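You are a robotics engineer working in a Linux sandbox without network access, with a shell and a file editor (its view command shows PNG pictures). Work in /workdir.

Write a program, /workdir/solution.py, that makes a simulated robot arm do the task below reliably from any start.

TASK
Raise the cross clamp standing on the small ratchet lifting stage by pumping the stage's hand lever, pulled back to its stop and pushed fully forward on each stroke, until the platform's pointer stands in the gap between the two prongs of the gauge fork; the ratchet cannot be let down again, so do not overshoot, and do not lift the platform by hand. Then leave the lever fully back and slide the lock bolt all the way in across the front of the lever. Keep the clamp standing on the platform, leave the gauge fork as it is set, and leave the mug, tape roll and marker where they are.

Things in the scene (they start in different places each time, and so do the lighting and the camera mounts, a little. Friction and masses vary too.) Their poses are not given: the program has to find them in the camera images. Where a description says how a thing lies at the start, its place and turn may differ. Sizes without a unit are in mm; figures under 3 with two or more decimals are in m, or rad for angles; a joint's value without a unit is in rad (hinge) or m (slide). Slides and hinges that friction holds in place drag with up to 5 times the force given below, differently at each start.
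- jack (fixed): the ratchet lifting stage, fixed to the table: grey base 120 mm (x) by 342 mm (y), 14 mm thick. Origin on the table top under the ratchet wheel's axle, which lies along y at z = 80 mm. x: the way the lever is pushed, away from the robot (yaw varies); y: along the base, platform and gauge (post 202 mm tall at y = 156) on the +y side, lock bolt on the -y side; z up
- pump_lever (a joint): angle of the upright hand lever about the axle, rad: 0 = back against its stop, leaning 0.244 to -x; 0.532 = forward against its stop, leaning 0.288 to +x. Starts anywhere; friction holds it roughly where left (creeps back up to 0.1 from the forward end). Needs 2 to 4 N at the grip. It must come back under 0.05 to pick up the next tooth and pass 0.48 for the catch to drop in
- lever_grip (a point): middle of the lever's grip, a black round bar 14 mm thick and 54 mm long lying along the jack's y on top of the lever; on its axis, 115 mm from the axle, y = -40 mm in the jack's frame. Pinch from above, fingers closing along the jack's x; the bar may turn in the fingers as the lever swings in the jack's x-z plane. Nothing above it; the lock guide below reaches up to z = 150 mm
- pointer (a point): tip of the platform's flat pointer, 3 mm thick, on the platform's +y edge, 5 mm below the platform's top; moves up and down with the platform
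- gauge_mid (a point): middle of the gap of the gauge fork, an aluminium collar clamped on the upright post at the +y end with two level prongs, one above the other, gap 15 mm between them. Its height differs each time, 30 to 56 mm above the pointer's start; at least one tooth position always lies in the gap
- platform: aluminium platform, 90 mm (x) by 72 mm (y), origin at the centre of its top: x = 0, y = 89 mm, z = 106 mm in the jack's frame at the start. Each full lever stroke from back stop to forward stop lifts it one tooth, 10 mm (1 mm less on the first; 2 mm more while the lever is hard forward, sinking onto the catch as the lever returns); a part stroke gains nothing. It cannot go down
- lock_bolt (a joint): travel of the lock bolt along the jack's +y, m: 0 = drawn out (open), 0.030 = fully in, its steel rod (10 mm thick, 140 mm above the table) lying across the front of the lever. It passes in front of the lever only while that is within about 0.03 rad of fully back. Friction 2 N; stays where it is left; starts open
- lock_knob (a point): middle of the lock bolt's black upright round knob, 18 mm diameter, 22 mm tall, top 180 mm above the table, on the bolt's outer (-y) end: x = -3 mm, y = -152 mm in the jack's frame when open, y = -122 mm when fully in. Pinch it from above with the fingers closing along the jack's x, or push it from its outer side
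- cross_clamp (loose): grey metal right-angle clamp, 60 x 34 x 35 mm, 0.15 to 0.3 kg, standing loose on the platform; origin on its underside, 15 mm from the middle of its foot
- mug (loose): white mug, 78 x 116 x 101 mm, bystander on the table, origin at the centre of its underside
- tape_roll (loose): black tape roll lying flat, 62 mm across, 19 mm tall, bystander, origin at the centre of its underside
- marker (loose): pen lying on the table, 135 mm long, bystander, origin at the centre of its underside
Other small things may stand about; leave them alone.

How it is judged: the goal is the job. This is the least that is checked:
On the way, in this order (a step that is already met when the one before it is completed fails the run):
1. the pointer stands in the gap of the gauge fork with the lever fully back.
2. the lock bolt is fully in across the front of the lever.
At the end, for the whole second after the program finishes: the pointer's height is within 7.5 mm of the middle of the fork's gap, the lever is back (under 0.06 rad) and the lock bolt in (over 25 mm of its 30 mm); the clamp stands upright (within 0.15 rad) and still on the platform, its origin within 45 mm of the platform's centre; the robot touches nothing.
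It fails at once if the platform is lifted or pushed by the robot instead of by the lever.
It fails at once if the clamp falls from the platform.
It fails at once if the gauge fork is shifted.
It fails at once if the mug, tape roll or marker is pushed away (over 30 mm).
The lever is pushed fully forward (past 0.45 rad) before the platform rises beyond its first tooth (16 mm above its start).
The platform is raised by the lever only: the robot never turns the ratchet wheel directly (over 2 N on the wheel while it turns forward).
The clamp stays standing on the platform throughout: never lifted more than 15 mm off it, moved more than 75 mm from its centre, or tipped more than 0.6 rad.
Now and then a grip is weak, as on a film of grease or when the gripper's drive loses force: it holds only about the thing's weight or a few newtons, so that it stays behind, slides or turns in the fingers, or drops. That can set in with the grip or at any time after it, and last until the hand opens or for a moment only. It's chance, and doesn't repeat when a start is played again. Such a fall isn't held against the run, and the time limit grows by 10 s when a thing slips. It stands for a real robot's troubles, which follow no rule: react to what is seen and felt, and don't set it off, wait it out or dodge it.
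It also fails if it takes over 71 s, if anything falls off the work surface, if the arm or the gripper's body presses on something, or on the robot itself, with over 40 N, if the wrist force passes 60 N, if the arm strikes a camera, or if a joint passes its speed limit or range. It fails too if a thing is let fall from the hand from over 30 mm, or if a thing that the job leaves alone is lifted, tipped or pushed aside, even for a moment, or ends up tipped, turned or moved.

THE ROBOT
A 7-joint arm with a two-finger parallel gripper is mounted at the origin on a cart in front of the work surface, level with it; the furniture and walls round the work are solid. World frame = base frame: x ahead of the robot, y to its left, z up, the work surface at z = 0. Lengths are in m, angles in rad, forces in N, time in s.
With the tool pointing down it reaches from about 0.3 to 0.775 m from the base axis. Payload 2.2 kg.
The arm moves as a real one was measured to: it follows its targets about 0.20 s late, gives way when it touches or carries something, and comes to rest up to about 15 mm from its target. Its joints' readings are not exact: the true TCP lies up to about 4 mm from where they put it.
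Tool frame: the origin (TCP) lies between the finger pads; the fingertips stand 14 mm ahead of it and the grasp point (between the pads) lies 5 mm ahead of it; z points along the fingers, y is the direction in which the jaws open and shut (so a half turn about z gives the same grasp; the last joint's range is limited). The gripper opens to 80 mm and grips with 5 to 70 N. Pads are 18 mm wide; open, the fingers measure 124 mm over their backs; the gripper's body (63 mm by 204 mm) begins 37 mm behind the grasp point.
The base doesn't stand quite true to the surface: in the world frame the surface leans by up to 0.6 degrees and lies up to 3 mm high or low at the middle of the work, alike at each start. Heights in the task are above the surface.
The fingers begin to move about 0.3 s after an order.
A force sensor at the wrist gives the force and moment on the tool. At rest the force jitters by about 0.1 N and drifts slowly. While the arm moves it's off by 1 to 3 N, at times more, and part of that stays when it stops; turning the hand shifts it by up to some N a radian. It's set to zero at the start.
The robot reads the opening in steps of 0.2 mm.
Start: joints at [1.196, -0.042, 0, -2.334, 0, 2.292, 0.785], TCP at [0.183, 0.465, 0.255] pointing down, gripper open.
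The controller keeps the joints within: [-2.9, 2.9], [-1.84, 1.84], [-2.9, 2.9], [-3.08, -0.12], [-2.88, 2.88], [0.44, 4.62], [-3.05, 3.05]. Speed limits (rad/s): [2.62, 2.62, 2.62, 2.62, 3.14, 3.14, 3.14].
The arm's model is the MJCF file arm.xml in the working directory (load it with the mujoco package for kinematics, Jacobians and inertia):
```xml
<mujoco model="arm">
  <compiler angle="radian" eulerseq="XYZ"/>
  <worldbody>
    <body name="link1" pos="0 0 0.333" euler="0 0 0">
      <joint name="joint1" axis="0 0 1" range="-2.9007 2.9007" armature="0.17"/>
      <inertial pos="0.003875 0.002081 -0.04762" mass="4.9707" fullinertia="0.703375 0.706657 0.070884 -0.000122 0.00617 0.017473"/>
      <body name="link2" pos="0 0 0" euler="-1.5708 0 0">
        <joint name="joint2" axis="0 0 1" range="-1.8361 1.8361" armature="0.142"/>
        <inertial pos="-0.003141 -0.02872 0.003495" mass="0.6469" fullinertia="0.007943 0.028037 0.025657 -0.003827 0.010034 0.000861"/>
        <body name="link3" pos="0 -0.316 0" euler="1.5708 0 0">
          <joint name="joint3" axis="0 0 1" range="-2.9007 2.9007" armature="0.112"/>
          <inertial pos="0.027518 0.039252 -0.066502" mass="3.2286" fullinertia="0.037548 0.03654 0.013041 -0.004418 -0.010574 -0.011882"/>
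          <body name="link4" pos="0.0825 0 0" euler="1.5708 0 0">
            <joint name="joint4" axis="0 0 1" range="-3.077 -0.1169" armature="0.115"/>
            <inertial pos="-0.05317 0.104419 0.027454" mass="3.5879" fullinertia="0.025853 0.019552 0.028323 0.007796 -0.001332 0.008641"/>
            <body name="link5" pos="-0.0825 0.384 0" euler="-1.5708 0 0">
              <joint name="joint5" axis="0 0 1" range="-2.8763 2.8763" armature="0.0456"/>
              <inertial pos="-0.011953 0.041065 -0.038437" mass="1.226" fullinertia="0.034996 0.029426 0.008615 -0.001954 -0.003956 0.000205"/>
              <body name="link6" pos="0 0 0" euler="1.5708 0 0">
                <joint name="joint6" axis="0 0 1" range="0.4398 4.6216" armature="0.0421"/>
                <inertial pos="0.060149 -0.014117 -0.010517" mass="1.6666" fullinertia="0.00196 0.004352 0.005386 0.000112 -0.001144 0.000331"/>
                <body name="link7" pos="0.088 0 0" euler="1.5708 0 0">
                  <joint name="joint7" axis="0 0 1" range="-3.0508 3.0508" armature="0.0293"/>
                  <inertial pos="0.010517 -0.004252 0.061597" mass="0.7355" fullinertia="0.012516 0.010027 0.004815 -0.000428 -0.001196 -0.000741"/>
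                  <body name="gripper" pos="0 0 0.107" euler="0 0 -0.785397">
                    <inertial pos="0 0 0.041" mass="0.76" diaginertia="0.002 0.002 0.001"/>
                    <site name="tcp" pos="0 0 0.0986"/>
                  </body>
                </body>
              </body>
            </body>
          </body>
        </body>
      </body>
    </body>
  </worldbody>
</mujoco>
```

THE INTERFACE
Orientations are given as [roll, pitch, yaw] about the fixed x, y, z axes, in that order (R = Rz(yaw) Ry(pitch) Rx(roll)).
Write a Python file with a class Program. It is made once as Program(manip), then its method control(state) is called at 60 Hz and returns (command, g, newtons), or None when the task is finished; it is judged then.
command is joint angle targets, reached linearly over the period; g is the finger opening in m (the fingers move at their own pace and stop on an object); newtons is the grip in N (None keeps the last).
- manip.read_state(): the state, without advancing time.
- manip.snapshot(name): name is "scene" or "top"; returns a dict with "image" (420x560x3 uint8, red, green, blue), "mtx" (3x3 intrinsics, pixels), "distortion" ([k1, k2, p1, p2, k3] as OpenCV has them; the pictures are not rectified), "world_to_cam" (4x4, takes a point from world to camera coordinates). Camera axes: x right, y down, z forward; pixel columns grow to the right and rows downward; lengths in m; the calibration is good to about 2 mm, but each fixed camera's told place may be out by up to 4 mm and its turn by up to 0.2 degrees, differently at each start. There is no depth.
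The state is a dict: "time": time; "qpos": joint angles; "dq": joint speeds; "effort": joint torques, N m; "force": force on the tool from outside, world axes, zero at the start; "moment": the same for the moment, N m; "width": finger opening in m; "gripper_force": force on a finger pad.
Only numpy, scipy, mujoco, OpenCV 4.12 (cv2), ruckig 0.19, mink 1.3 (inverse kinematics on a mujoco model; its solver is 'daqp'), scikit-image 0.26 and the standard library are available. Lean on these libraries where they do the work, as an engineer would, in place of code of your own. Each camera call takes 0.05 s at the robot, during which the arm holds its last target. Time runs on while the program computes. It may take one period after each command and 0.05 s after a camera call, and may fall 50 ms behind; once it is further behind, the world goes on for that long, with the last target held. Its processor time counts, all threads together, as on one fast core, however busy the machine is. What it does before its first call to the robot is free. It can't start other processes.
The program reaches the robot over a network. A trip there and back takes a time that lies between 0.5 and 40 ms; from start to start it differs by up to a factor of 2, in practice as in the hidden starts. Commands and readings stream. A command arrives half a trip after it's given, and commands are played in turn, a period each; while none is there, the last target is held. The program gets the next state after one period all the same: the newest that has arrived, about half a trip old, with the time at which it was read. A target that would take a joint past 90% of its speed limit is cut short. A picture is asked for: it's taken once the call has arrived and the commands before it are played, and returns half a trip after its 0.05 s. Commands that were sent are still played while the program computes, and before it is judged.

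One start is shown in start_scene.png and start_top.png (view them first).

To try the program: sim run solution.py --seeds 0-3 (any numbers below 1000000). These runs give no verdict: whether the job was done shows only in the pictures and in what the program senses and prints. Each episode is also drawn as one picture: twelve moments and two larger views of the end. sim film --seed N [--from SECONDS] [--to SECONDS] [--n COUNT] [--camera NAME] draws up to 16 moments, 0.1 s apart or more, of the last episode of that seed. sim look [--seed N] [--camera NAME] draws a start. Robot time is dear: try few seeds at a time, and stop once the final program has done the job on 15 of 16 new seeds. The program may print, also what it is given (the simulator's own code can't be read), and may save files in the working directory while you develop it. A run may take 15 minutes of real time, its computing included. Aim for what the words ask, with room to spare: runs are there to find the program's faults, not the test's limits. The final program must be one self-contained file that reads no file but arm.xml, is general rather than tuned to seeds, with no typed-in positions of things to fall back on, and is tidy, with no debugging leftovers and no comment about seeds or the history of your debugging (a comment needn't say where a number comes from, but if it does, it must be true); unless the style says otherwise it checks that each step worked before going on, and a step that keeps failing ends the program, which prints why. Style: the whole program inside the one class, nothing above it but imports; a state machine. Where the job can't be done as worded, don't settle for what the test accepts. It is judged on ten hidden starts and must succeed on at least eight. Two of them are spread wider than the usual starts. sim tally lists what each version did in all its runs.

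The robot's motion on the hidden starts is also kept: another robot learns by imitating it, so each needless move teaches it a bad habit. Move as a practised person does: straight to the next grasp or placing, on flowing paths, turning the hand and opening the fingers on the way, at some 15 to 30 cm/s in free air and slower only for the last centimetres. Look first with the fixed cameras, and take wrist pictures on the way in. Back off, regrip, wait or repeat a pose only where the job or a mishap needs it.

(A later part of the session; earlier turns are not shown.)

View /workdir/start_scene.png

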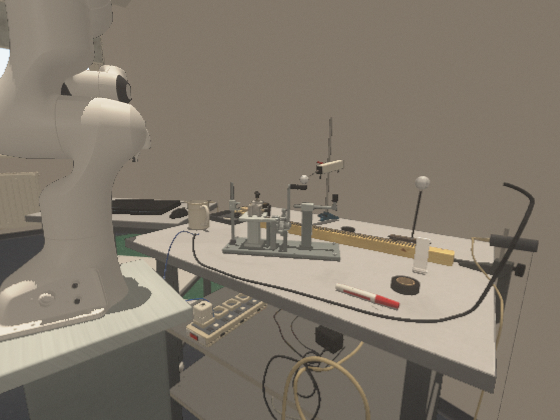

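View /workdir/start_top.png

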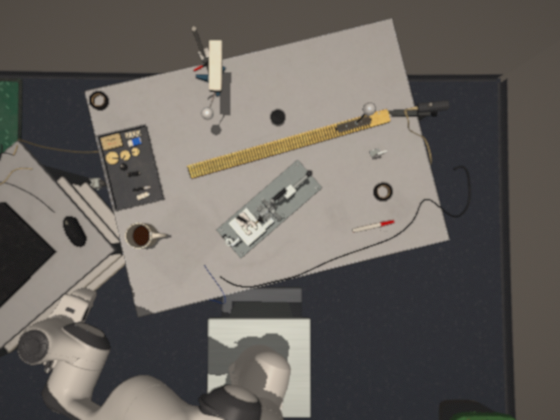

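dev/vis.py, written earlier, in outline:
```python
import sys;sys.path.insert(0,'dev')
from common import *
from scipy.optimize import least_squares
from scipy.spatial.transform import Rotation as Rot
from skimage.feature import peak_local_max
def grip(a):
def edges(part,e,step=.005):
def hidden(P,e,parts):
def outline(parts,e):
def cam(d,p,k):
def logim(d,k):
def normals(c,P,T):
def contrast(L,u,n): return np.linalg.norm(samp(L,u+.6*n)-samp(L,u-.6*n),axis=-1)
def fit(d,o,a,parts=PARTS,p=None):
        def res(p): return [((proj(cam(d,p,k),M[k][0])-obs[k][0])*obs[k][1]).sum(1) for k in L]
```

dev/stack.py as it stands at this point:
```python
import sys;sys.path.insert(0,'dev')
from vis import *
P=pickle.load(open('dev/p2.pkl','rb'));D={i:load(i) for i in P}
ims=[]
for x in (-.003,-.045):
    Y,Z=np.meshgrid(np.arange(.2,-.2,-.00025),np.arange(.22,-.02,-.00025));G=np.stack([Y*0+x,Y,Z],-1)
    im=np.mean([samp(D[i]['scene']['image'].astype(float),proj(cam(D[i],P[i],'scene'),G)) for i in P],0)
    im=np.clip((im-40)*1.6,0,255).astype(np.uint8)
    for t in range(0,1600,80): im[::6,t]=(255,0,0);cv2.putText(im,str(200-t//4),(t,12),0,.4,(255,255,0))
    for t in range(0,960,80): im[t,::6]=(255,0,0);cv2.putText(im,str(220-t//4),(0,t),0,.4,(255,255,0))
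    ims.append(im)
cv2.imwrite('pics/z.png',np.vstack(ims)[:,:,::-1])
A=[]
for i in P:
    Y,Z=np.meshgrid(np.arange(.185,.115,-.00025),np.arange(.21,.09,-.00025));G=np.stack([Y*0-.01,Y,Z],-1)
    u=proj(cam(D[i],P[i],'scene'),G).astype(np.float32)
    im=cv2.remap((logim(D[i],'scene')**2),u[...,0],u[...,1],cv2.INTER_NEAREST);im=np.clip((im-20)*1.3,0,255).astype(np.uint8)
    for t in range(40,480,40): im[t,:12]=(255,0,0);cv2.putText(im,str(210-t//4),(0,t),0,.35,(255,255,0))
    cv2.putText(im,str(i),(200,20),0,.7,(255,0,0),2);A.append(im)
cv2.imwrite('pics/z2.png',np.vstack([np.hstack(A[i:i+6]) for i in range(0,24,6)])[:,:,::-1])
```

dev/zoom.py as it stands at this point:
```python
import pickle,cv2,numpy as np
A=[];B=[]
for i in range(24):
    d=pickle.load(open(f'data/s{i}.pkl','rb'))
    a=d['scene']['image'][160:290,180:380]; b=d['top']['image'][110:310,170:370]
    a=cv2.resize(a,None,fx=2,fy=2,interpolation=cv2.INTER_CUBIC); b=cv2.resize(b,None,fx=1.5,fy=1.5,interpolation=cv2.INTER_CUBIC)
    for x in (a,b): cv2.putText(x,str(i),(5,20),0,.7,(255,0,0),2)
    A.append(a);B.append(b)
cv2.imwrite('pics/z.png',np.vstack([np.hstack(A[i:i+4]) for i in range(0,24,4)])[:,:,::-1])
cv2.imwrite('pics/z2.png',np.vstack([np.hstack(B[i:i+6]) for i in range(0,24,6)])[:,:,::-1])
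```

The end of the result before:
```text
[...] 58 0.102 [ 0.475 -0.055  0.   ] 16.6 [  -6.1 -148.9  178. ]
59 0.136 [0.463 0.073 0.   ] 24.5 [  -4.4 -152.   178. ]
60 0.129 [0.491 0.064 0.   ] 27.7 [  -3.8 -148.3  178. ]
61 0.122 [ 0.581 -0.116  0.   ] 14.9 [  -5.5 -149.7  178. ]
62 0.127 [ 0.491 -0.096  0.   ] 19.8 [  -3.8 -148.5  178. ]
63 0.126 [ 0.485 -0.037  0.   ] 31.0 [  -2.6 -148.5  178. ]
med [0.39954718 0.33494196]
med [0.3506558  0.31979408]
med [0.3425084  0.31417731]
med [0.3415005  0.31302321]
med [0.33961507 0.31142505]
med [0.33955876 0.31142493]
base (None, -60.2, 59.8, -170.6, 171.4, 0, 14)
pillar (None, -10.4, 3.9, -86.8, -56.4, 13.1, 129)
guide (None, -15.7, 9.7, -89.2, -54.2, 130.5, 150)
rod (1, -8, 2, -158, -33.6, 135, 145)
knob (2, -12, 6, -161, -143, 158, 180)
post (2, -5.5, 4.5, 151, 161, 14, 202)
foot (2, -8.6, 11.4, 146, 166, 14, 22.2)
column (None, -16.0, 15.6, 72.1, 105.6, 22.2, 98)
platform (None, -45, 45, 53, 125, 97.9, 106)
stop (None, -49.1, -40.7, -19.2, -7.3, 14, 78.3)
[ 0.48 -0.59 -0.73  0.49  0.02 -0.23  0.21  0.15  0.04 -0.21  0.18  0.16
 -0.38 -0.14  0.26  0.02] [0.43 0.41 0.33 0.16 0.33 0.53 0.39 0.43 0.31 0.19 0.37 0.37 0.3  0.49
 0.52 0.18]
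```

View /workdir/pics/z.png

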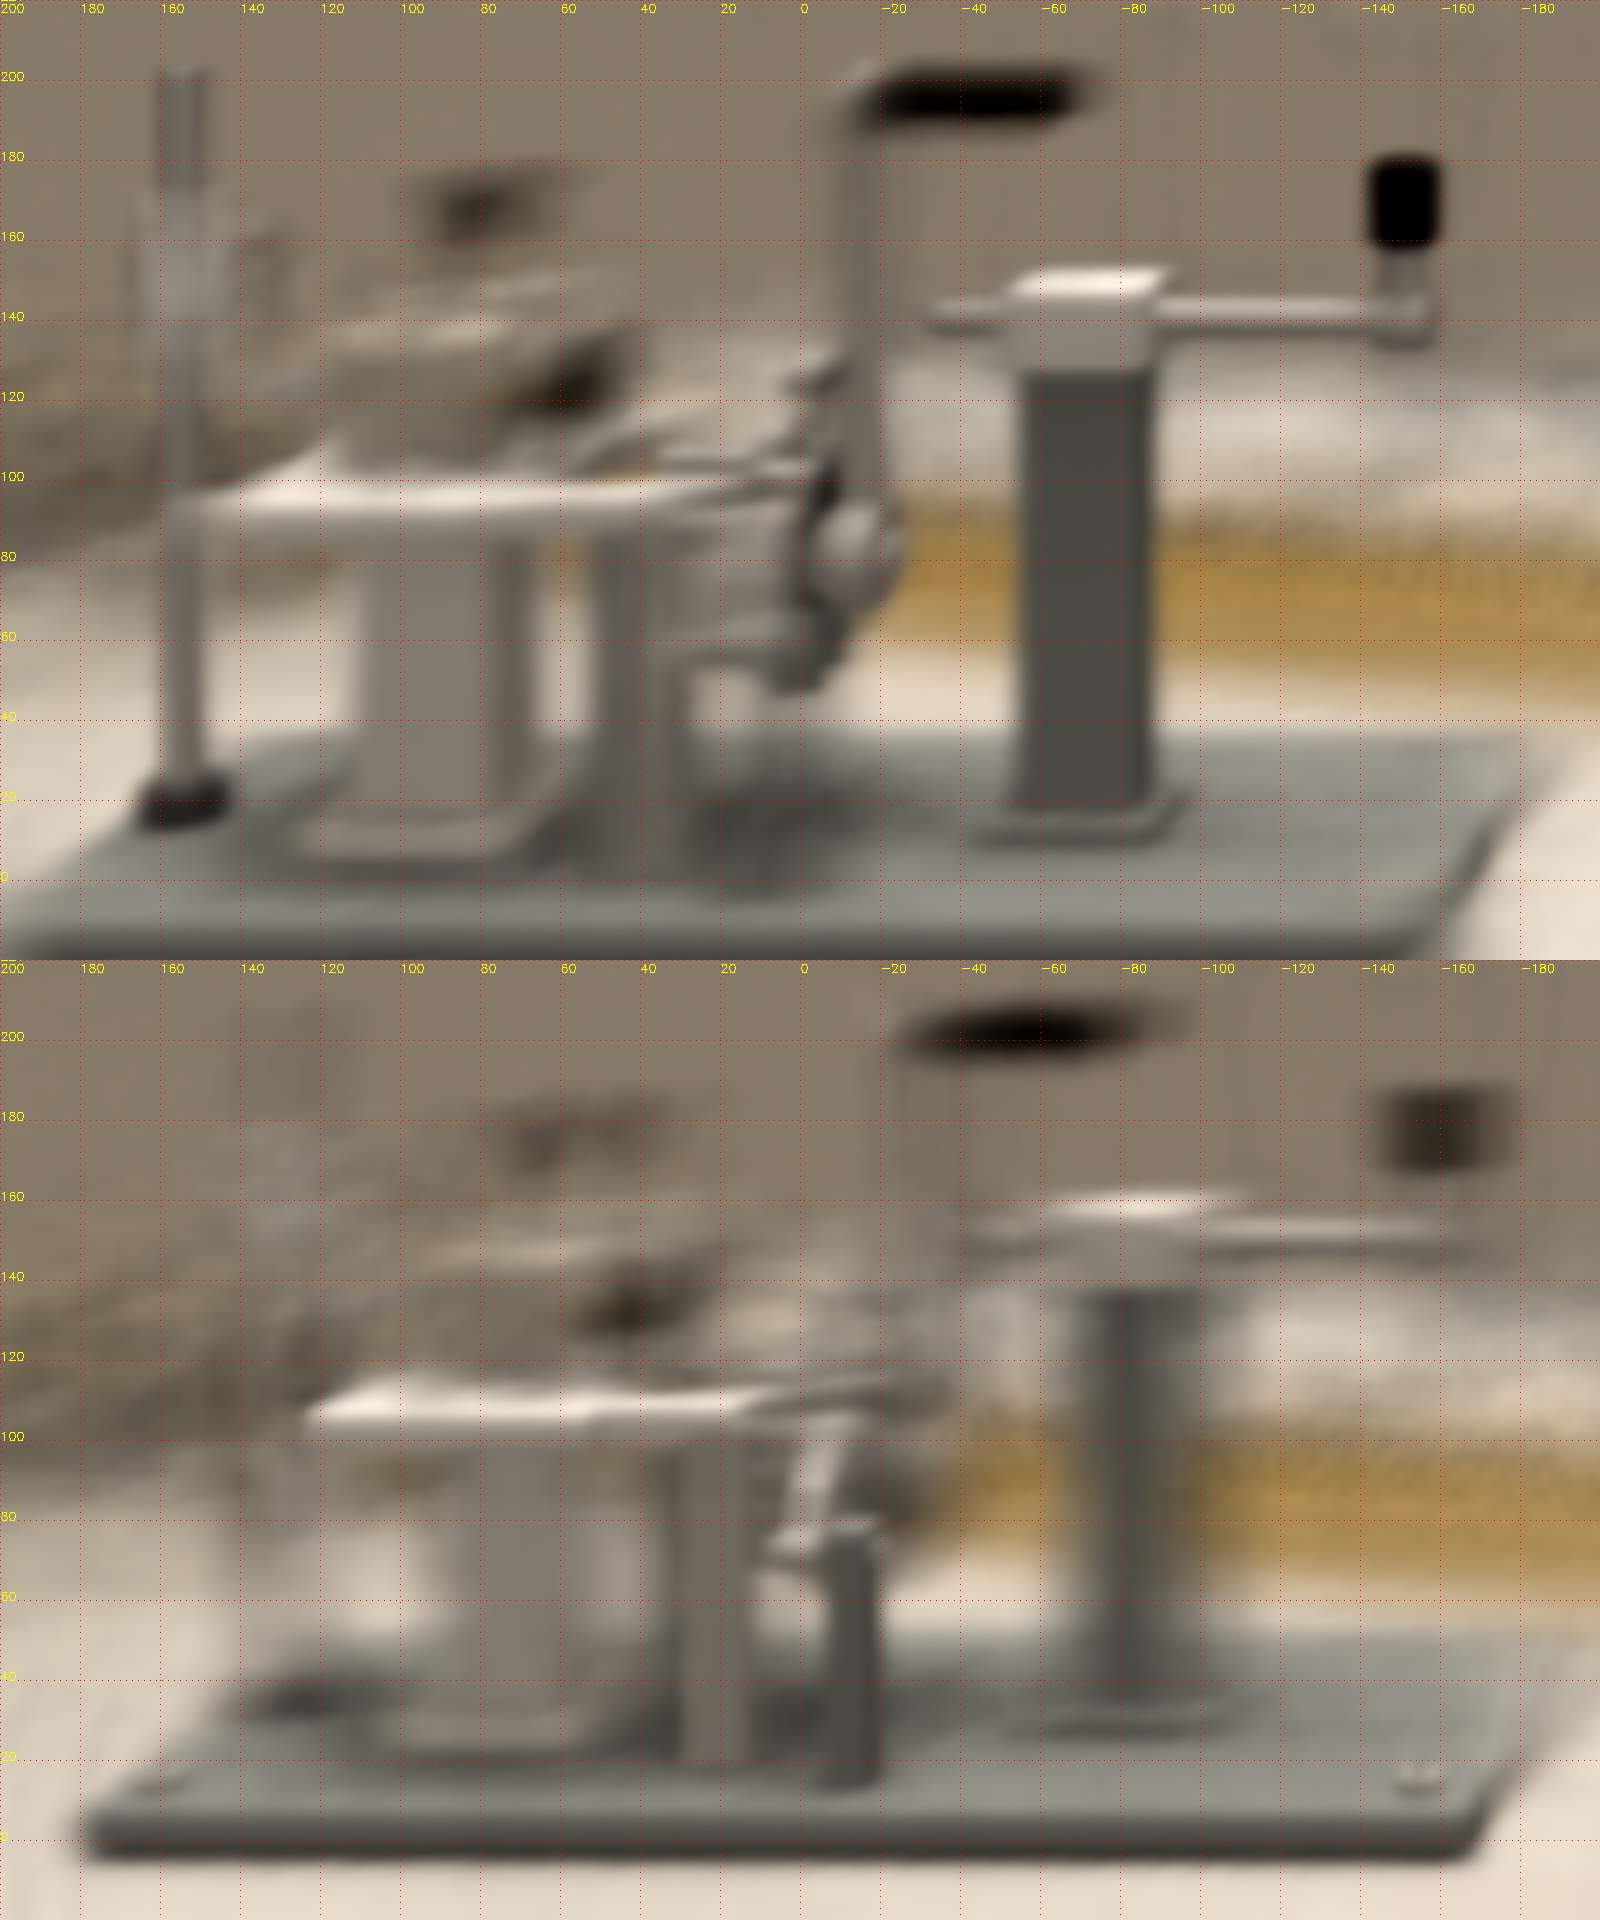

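```bash
cd /workdir; export OMP_NUM_THREADS=1 OPENBLAS_NUM_THREADS=1
cat > dev/g0.py <<'E'
import sys;sys.path.insert(0,'dev')
from vis import *
P=pickle.load(open('dev/p2.pkl','rb'));del P[25];D={i:load(i) for i in P}
C={i:cam(D[i],P[i],'scene') for i in P};L={i:logim(D[i],'scene') for i in P}
hs=np.arange(.124,.165,.00025);H={}
def line(x,y0,y1,z):return np.linspace([x,y0,z],[x,y1,z],8)/1000
for i in P:
    g=L[i].mean(2);f=lambda l:samp(g,proj(C[i],l+hs[:,None,None]*[0,0,1]))
    s=np.clip(f(line(-13,135,160,11))-f(line(-13,135,160,6)),-1,1).mean(1)+np.clip(f(line(-13,135,160,-8))-f(line(-13,135,160,-3)),-1,1).mean(1)*.5+np.clip(f(line(0,147,165,13))-f(line(0,147,165,18)),-1,1).mean(1)
    H[i]=hs[s.argmax()]
az={i:np.degrees(np.arctan2(-(eye(C[i])[1]-.156),-eye(C[i])[0])) for i in P}
Y,Z=np.meshgrid(np.arange(.18,.12,-.001),np.arange(.025,-.025,-.001));G=np.stack([Y*0-.012,Y,Z],-1)
HP={i:np.clip(L[i].mean(2)-cv2.GaussianBlur(L[i].mean(2),(0,0),2),-.6,.6) for i in P}
for it in range(3):
    V={i:samp(HP[i],proj(C[i],G+[0,0,H[i]])) for i in P}
    for i in P:
        M=sum(V[j]*np.exp(-.5*((az[j]-az[i])/6)**2) for j in P if j!=i)
        s=(samp(HP[i],proj(C[i],G+hs[:,None,None,None]*[0,0,1]))*M).sum((1,2));H[i]=hs[s.argmax()]
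print({i:round(H[i]*1000-101,1) for i in P});print(np.sort(np.round(np.array(list(H.values()))*1000-101,1)));print(np.sort(np.round(list(az.values()))))
pickle.dump(H,open('dev/h0.pkl','wb'))
order=sorted(P,key=az.get);A=[]
def grid(im,y0,z0):
    im=np.clip((im-60)*2.2,0,255).astype(np.uint8)
    for t in range(0,im.shape[1],50): im[::6,t]=(255,0,0);cv2.putText(im,str(y0-t//10),(t,12),0,.4,(255,255,0))
    for t in range(0,im.shape[0],50): im[t,::6]=(255,0,0);cv2.putText(im,str(z0-t//10),(0,t),0,.4,(255,255,0))
    return im
Y,Z=np.meshgrid(np.arange(600)*-.0001+.18,np.arange(600)*-.0001+.03);G=np.stack([Y*0-.012,Y,Z],-1)
for grp in np.array_split(order,5):
    A.append(grid(np.mean([samp(L[i]**2,proj(C[i],G+[0,0,H[i]])) for i in grp],0),180,30));print(np.mean([az[i] for i in grp]),np.mean([eye(C[i]) for i in grp],0))
X,Y=np.meshgrid(np.arange(600)*-.0001+.035,np.arange(600)*-.0001+.18,indexing='ij');G=np.stack([X,Y,X*0+.01],-1)
A.append(grid(np.mean([samp(logim(D[i],'top')**2,proj(cam(D[i],P[i],'top'),G+[0,0,H[i]])) for i in P],0)*.8,180,35))
cv2.imwrite('pics/z.png',np.vstack([np.hstack(A[:3]),np.hstack(A[3:])])[:,:,::-1])
E
python dev/g0.py
```

View /workdir/pics/z.png

```text
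{0: np.float64(34.2), 1: np.float64(44.5), 2: np.float64(44.0), 3: np.float64(54.5), 4: np.float64(56.5), 5: np.float64(45.5), 6: np.float64(33.2), 7: np.float64(36.0), 8: np.float64(50.5), 9: np.float64(40.8), 10: np.float64(39.5), 11: np.float64(51.5), 12: np.float64(37.2), 13: np.float64(51.5), 14: np.float64(43.3), 15: np.float64(32.5), 16: np.float64(52.5), 17: np.float64(49.0), 18: np.float64(49.0), 19: np.float64(33.2), 20: np.float64(45.0), 21: np.float64(56.8), 22: np.float64(50.5), 23: np.float64(48.0), 24: np.float64(35.0), 26: np.float64(56.3), 27: np.float64(54.0), 28: np.float64(32.0), 29: np.float64(47.8), 30: np.float64(47.0), 31: np.float64(57.8), 32: np.float64(47.5), 33: np.float64(42.3), 34: np.float64(39.5), 35: np.float64(54.8), 36: np.float64(36.0), 37: np.float64(49.0), 38: np.float64(40.5), 39: np.float64(33.8), 40: np.float64(39.2), 41: np.float64(55.0), 42: np.float64(41.0), 43: np.float64(44.8), 44: np.float64(40.3), 45: np.float64(33.0), 46: np.float64(56.5), 47: np.float64(57.0), 48: np.float64(44.8), 49: np.float64(38.5), 50: np.float64(41.3), 51: np.float64(55.0), 52: np.float64(47.3), 53: np.float64(33.0), 54: np.float64(52.8), 55: np.float64(52.5), 56: np.float64(34.2), 57: np.float64(52.5), 58: np.float64(39.0), 59: np.float64(31.2), 60: np.float64(46.5), 61: np.float64(57.3), 62: np.float64(43.3), 63: np.float64(54.3)}
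[31.2 32.  32.5 33.  33.  33.2 33.2 33.8 34.2 34.2 35.  36.  36.  37.2
 38.5 39.  39.2 39.5 39.5 40.3 40.5 40.8 41.  41.3 42.3 43.3 43.3 44.
 44.5 44.8 44.8 45.  45.5 46.5 47.  47.3 47.5 47.8 48.  49.  49.  49.
 50.5 50.5 51.5 51.5 52.5 52.5 52.5 52.8 54.  54.3 54.5 54.8 55.  55.
 56.3 56.5 56.5 56.8 57.  57.3 57.8]
[12. 13. 14. 15. 17. 17. 19. 19. 20. 20. 21. 21. 23. 23. 23. 24. 24. 24.
 25. 25. 26. 26. 26. 26. 28. 28. 30. 30. 30. 31. 31. 31. 31. 32. 32. 32.
 34. 34. 34. 35. 35. 36. 36. 37. 38. 38. 38. 39. 40. 40. 40. 40. 40. 41.
 41. 41. 42. 42. 43. 43. 43. 44. 45.]
17.495768356358504 [-0.79118114 -0.09527105  0.31979592]
25.388088512628592 [-0.80056558 -0.22418319  0.32401306]
31.517019963779298 [-0.77751277 -0.32094076  0.32076088]
37.59359224930262 [-0.73034203 -0.40757163  0.31802125]
42.16828521405731 [-0.71372645 -0.49135201  0.32127536]
```

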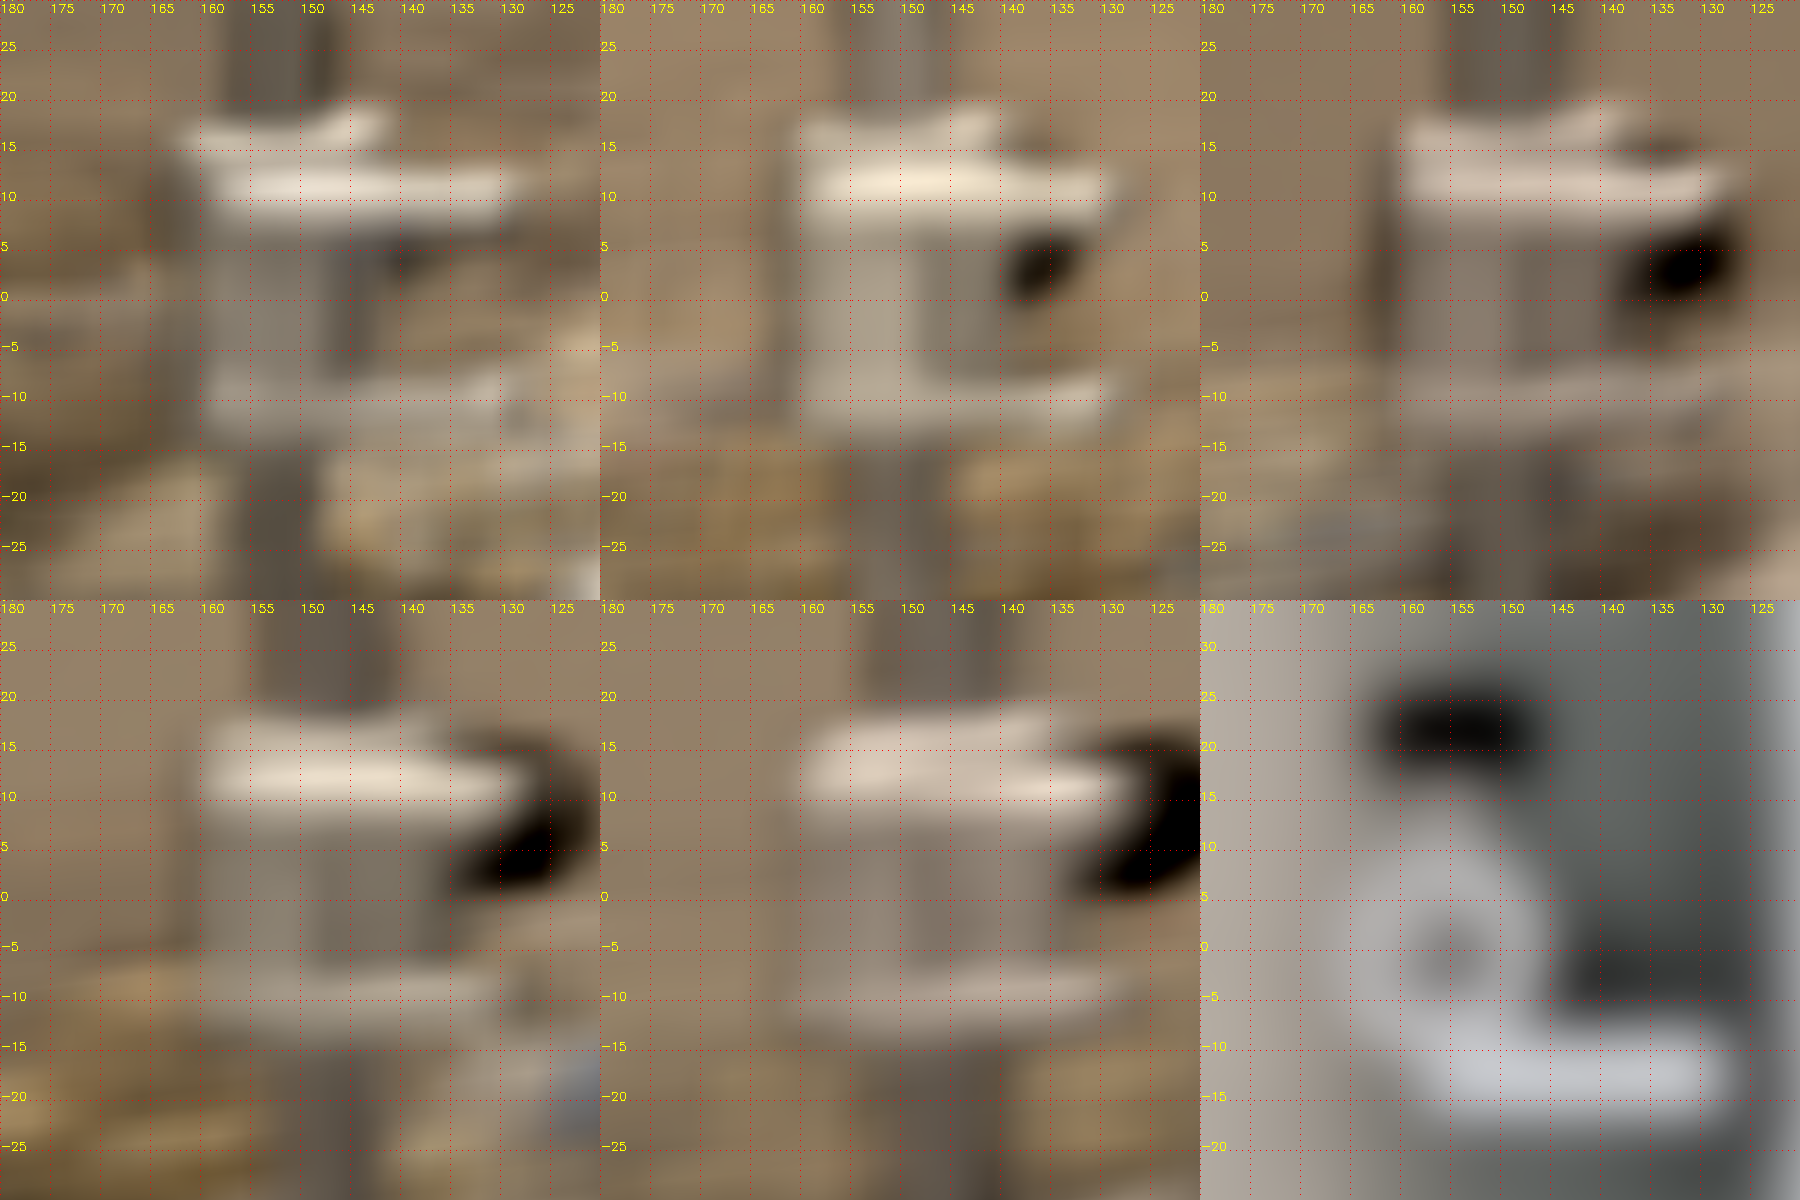

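```bash
cd /workdir; export OMP_NUM_THREADS=1 OPENBLAS_NUM_THREADS=1
cat > dev/g1.py <<'E'
import sys;sys.path.insert(0,'dev')
from vis import *
import mujoco,time
from scipy.ndimage import gaussian_filter
P=pickle.load(open('dev/p2.pkl','rb'));del P[25];D={i:load(i) for i in P};H0=pickle.load(open('dev/h0.pkl','rb'))
C={i:cam(D[i],P[i],'scene') for i in P};L={i:logim(D[i],'scene') for i in P}
G0=dict(r=11,c0=-12.5,c1=14,x0=-16.5,x1=-8.5,y0=131,y1=161,t=5,yb=151,sx0=18,sx1=26,sr=7,sz=0,pr=5)
def model(g):
    parts=[(2,-g['pr'],g['pr'],156-g['pr'],156+g['pr'],-80,80),(2,-g['r'],g['r'],156-g['r'],156+g['r'],g['c0'],g['c1']),
     (None,g['x0'],g['x1'],g['y0'],g['y1'],7.5,7.5+g['t']),(None,g['x0'],g['x1'],g['y0'],g['y1'],-7.5-g['t'],-7.5),(None,g['x0'],g['x1'],g['yb'],g['y1'],-7.5,7.5),
     (0,g['sx0'],g['sx1'],156-g['sr'],156+g['sr'],g['sz']-g['sr'],g['sz']+g['sr'])]
    s=mujoco.MjSpec()
    for p in parts:
        b=np.array(p[1:],float).reshape(3,2)/1000;c=b.mean(1);h=(b[:,1]-b[:,0])/2
        if p[0] is None:s.worldbody.add_geom(type=mujoco.mjtGeom.mjGEOM_BOX,pos=c,size=h)
        else:e=np.eye(3)[p[0]]*h;s.worldbody.add_geom(type=mujoco.mjtGeom.mjGEOM_CYLINDER,fromto=np.r_[c-e,c+e],size=[h[p[0]-1],0,0])
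    m=s.compile();d=mujoco.MjData(m);mujoco.mj_forward(m,d);return m,d
def cover(md,c,h,S=4):
    u0=np.round(proj(c,np.array([0,.148,h]))).astype(int)
    gx=(np.arange(25*S)+.5)/S-12.5;gy=(np.arange(41*S)+.5)/S-20.5
    U=np.stack(np.meshgrid(gx,gy),-1)+u0
    n=cv2.undistortPoints(U.reshape(-1,1,2),c['mtx'],c['distortion']).reshape(-1,2);v=np.c_[n,np.ones(len(n))]@c['world_to_cam'][:3,:3]
    N=len(v);gid=np.zeros(N,np.int32);dist=np.zeros(N);nor=np.zeros(N*3)
    mujoco.mj_multiRay(*md,eye(c)-[0,0,h],v.ravel(),None,True,-1,gid,dist,nor,N,10.)
    nor=nor.reshape(-1,3);alu=(gid>0)&(gid<5);up=nor[:,2]>.5
    cl=np.stack([gid<0,gid==0,alu&up&(gid!=3),alu&up&(gid==3),alu&~up,(alu&~up)*nor[:,1],gid==5],-1).astype(np.float32)
    return u0,gaussian_filter(cl.reshape(*U.shape[:2],-1),(S*.5,S*.5,0))
def maps(md,c,hs,h=.144,S=4):
    u0,cl=cover(md,c,h)
    sh=proj(c,np.c_[hs*0,hs*0+.15,hs])-proj(c,np.array([0,.15,h]))
    U=np.stack(np.meshgrid(np.arange(-9,10),np.arange(-12,13)),-1)
    q=((U-sh[:,None,None]+[12.5,20.5])*S-.5).astype(np.float32).reshape(-1,19,2)
    A=np.stack([cv2.remap(np.ascontiguousarray(cl[...,k]),q,None,cv2.INTER_LINEAR,borderMode=cv2.BORDER_REPLICATE) for k in range(cl.shape[2])],-1).reshape(len(hs),25,19,-1)
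    return U+u0,A
def s_ncc(I,A,sh=(0,-.3,1,.5,0,0,-1.3),sg=1.3,cl=.35):
    g=I.mean(2);g=np.tanh((g-gaussian_filter(g,sg))/cl);T=A@np.array(sh);T=T-gaussian_filter(T,(0,sg,sg))
    return (T*g).sum((1,2))/np.sqrt((T*T).sum((1,2)))
def s_dz(I,A,sh=(0,-.3,1,.5,0,0,-1.3),cl=.5):
    g=np.tanh(np.diff(I.mean(2),axis=0)/cl);T=np.diff(A@np.array(sh),axis=1)
    return (T*g).sum((1,2))/np.sqrt((T*T).sum((1,2)))
def s_gen(I,A,s0=.2):
    y=I.reshape(-1,3);A=A.reshape(len(A),len(y),-1);wall=np.median(I[:4].reshape(-1,3),0);y=y-wall
    A=A[...,1:];edge=np.linalg.norm(np.diff(A.reshape(len(A),25,19,-1),axis=1,append=A.reshape(len(A),25,19,-1)[:,-1:]),axis=-1).reshape(len(A),-1)
    w=np.minimum(A[...,[0,1,2,3,5]].sum(-1),1)**2
    for _ in range(4):
        B=A*w[...,None];col=np.linalg.solve(B.transpose(0,2,1)@A+np.eye(A.shape[2])*.05,B.transpose(0,2,1)@y)
        r2=((A@col-y)**2).sum(-1)/s0**2;w=1/(1+r2/4)
    return -np.log1p(np.minimum(r2,60)).sum(1)
if __name__=='__main__':
    hs=np.arange(.127,.1611,.00025);md=model(G0);R={}
    for i in P:
        t=time.time();U,A=maps(md,C[i],hs);I=L[i][U[...,1],U[...,0]];row=[]
        for f in (s_ncc,s_dz,s_gen):
            s=f(I,A);j=s.argmax();far=abs(hs-hs[j])>.004;row+=[(hs[j]-H0[i])*1000,(s[j]-s[far].max())/(s[j]-np.median(s))]
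        R[i]=row;print(i,round(H0[i]*1000-101,1),np.round(row,2),round(time.time()-t,3))
    R=np.array(list(R.values()));print(np.median(R,0),R.std(0),R.min(0))
E
python dev/g1.py
```

```text
0 34.2 [ 0.    0.49 -1.    0.69 -2.25  0.36] 0.026
1 44.5 [-0.5   0.65 -1.25  0.74 -0.5   0.56] 0.026
2 44.0 [-1.    0.37  0.75  0.55  0.5   0.43] 0.024
3 54.5 [-0.75  0.78 -1.25  0.82 -1.5   0.43] 0.024
4 56.5 [ 0.    0.56 -0.25  0.54 -0.75  0.66] 0.026
5 45.5 [-2.    0.77 -1.5   0.42 -2.75  0.42] 0.024
6 33.2 [-0.25  0.75 -1.    0.82  0.    0.46] 0.023
7 36.0 [-0.25  0.64 -1.    0.68 -2.    0.52] 0.023
8 50.5 [-0.5   0.68 -0.5   0.57 -0.25  0.33] 0.023
9 40.8 [-0.75  0.83 -1.25  0.63 -3.    0.56] 0.024
10 39.5 [-1.    0.81 -1.25  0.7  -0.5   0.3 ] 0.026
11 51.5 [-0.5   0.44 -0.5   0.79 -4.5   0.4 ] 0.024
12 37.2 [-1.5   0.52 -0.5   0.43 -2.75  0.67] 0.023
13 51.5 [-0.75  0.64 -0.75  0.38 -3.75  0.67] 0.021
14 43.3 [-0.5   0.64 -0.75  0.8  -0.75  0.57] 0.023
15 32.5 [-0.5   0.37 -0.25  0.52 -4.5   0.36] 0.021
16 52.5 [-1.75  0.66 -1.75  0.48 -2.75  0.32] 0.023
17 49.0 [-1.75  0.53 -0.25  0.34 -1.5   0.57] 0.022
18 49.0 [-0.75  0.68 -1.5   0.66 -0.25  0.46] 0.024
19 33.2 [ 0.    0.58 -0.5   0.82 -1.    0.57] 0.023
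20 45.0 [-1.5   0.7  -2.75  0.69 -4.25  0.04] 0.024
21 56.8 [-0.5   0.69 -1.    0.72 -1.25  0.87] 0.023
22 50.5 [-1.5   0.72 -1.75  0.63 -1.5   0.66] 0.023
23 48.0 [ 0.    0.56 -1.    0.59 -0.5   0.3 ] 0.023
24 35.0 [ 0.    0.5  -0.25  0.59 -0.5   0.42] 0.024
26 56.3 [-0.75  0.59 -1.    0.73 -0.75  0.39] 0.024
27 54.0 [-1.5   0.71 -1.5   0.7  -3.5   0.3 ] 0.024
28 32.0 [19.5   0.09 -2.25  0.02 19.5   0.42] 0.023
29 47.8 [-0.25  0.64 -0.75  0.47 -1.25  0.7 ] 0.023
30 47.0 [-1.25  0.39 -1.25  0.66 -1.    0.73] 0.023
31 57.8 [-0.5   0.94 -0.75  0.77 -1.5   0.59] 0.024
32 47.5 [ 0.    0.63 -0.25  0.53 -1.    0.85] 0.024
33 42.3 [-0.75  0.73 -0.5   0.63 -0.25  0.55] 0.024
34 39.5 [-0.5   0.61 -0.5   0.39 -0.25  0.37] 0.023
35 54.8 [ 0.75  0.36  1.    0.35 -1.5   0.39] 0.023
36 36.0 [-0.25  0.73 -1.25  0.68  0.    0.21] 0.023
37 49.0 [-0.25  0.58 -1.25  0.65 -2.    0.62] 0.024
38 40.5 [-0.75  0.88 -0.25  0.8  -1.5   0.32] 0.025
39 33.8 [-0.5   0.66 -0.5   0.77 -1.25  0.66] 0.025
40 39.2 [ 0.    0.63 -0.75  0.47 -2.5   0.3 ] 0.024
41 55.0 [-0.5   0.57 -0.75  0.38 -1.75  0.59] 0.024
42 41.0 [-0.25  0.66 -0.75  0.54 -1.25  0.78] 0.023
43 44.8 [-0.5   0.67 -1.    0.63 -0.5   0.74] 0.024
44 40.3 [-1.5   0.53 -1.25  0.46 -4.75  0.57] 0.024
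45 33.0 [-0.5   0.78 -0.5   0.81  0.25  0.58] 0.025
46 56.5 [-1.    0.75 -1.    0.39 -2.    0.42] 0.024
47 57.0 [-0.75  0.8  -1.    0.73 -2.25  0.38] 0.023
48 44.8 [-1.    0.77 -0.75  0.71 -3.25  0.66] 0.025
49 38.5 [-1.75  0.74 -1.5   0.64 -1.5   0.7 ] 0.023
50 41.3 [2.   0.37 2.   0.22 0.   0.32] 0.023
51 55.0 [-0.5   0.81 -0.75  0.83 -0.75  0.52] 0.023
52 47.3 [-1.    0.81 -1.5   0.88 -1.    0.66] 0.025
53 33.0 [-1.    0.58 -0.75  0.69 -3.    0.54] 0.026
54 52.8 [ 0.    0.4   0.25  0.47 -2.75  0.37] 0.024
55 52.5 [0.   0.35 0.   0.53 0.   0.6 ] 0.022
56 34.2 [ 1.    0.48  0.    0.59 -0.5   0.2 ] 0.023
57 52.5 [-0.5   0.64 -1.    0.53 -1.5   0.36] 0.023
58 39.0 [-1.    0.68 -1.5   0.79 -1.75  0.67] 0.024
59 31.2 [-1.    0.62 -1.5   0.79 -0.5   0.46] 0.023
60 46.5 [ 0.    0.47 -0.75  0.29  0.    0.5 ] 0.023
61 57.3 [-0.25  0.86 -1.    0.88 -1.    0.57] 0.023
62 43.3 [-0.75  0.83 -1.25  0.82 -1.75  0.66] 0.023
63 54.3 [-1.25  0.07 -1.5   0.5  -0.25  0.53] 0.022
[-0.5         0.6438062  -1.          0.63495119 -1.25        0.52287382] [2.5988822  0.17111572 0.7154752  0.17446659 2.90803441 0.16443435] [-2.          0.06547692 -2.75        0.01662986 -4.75        0.03911851]
```

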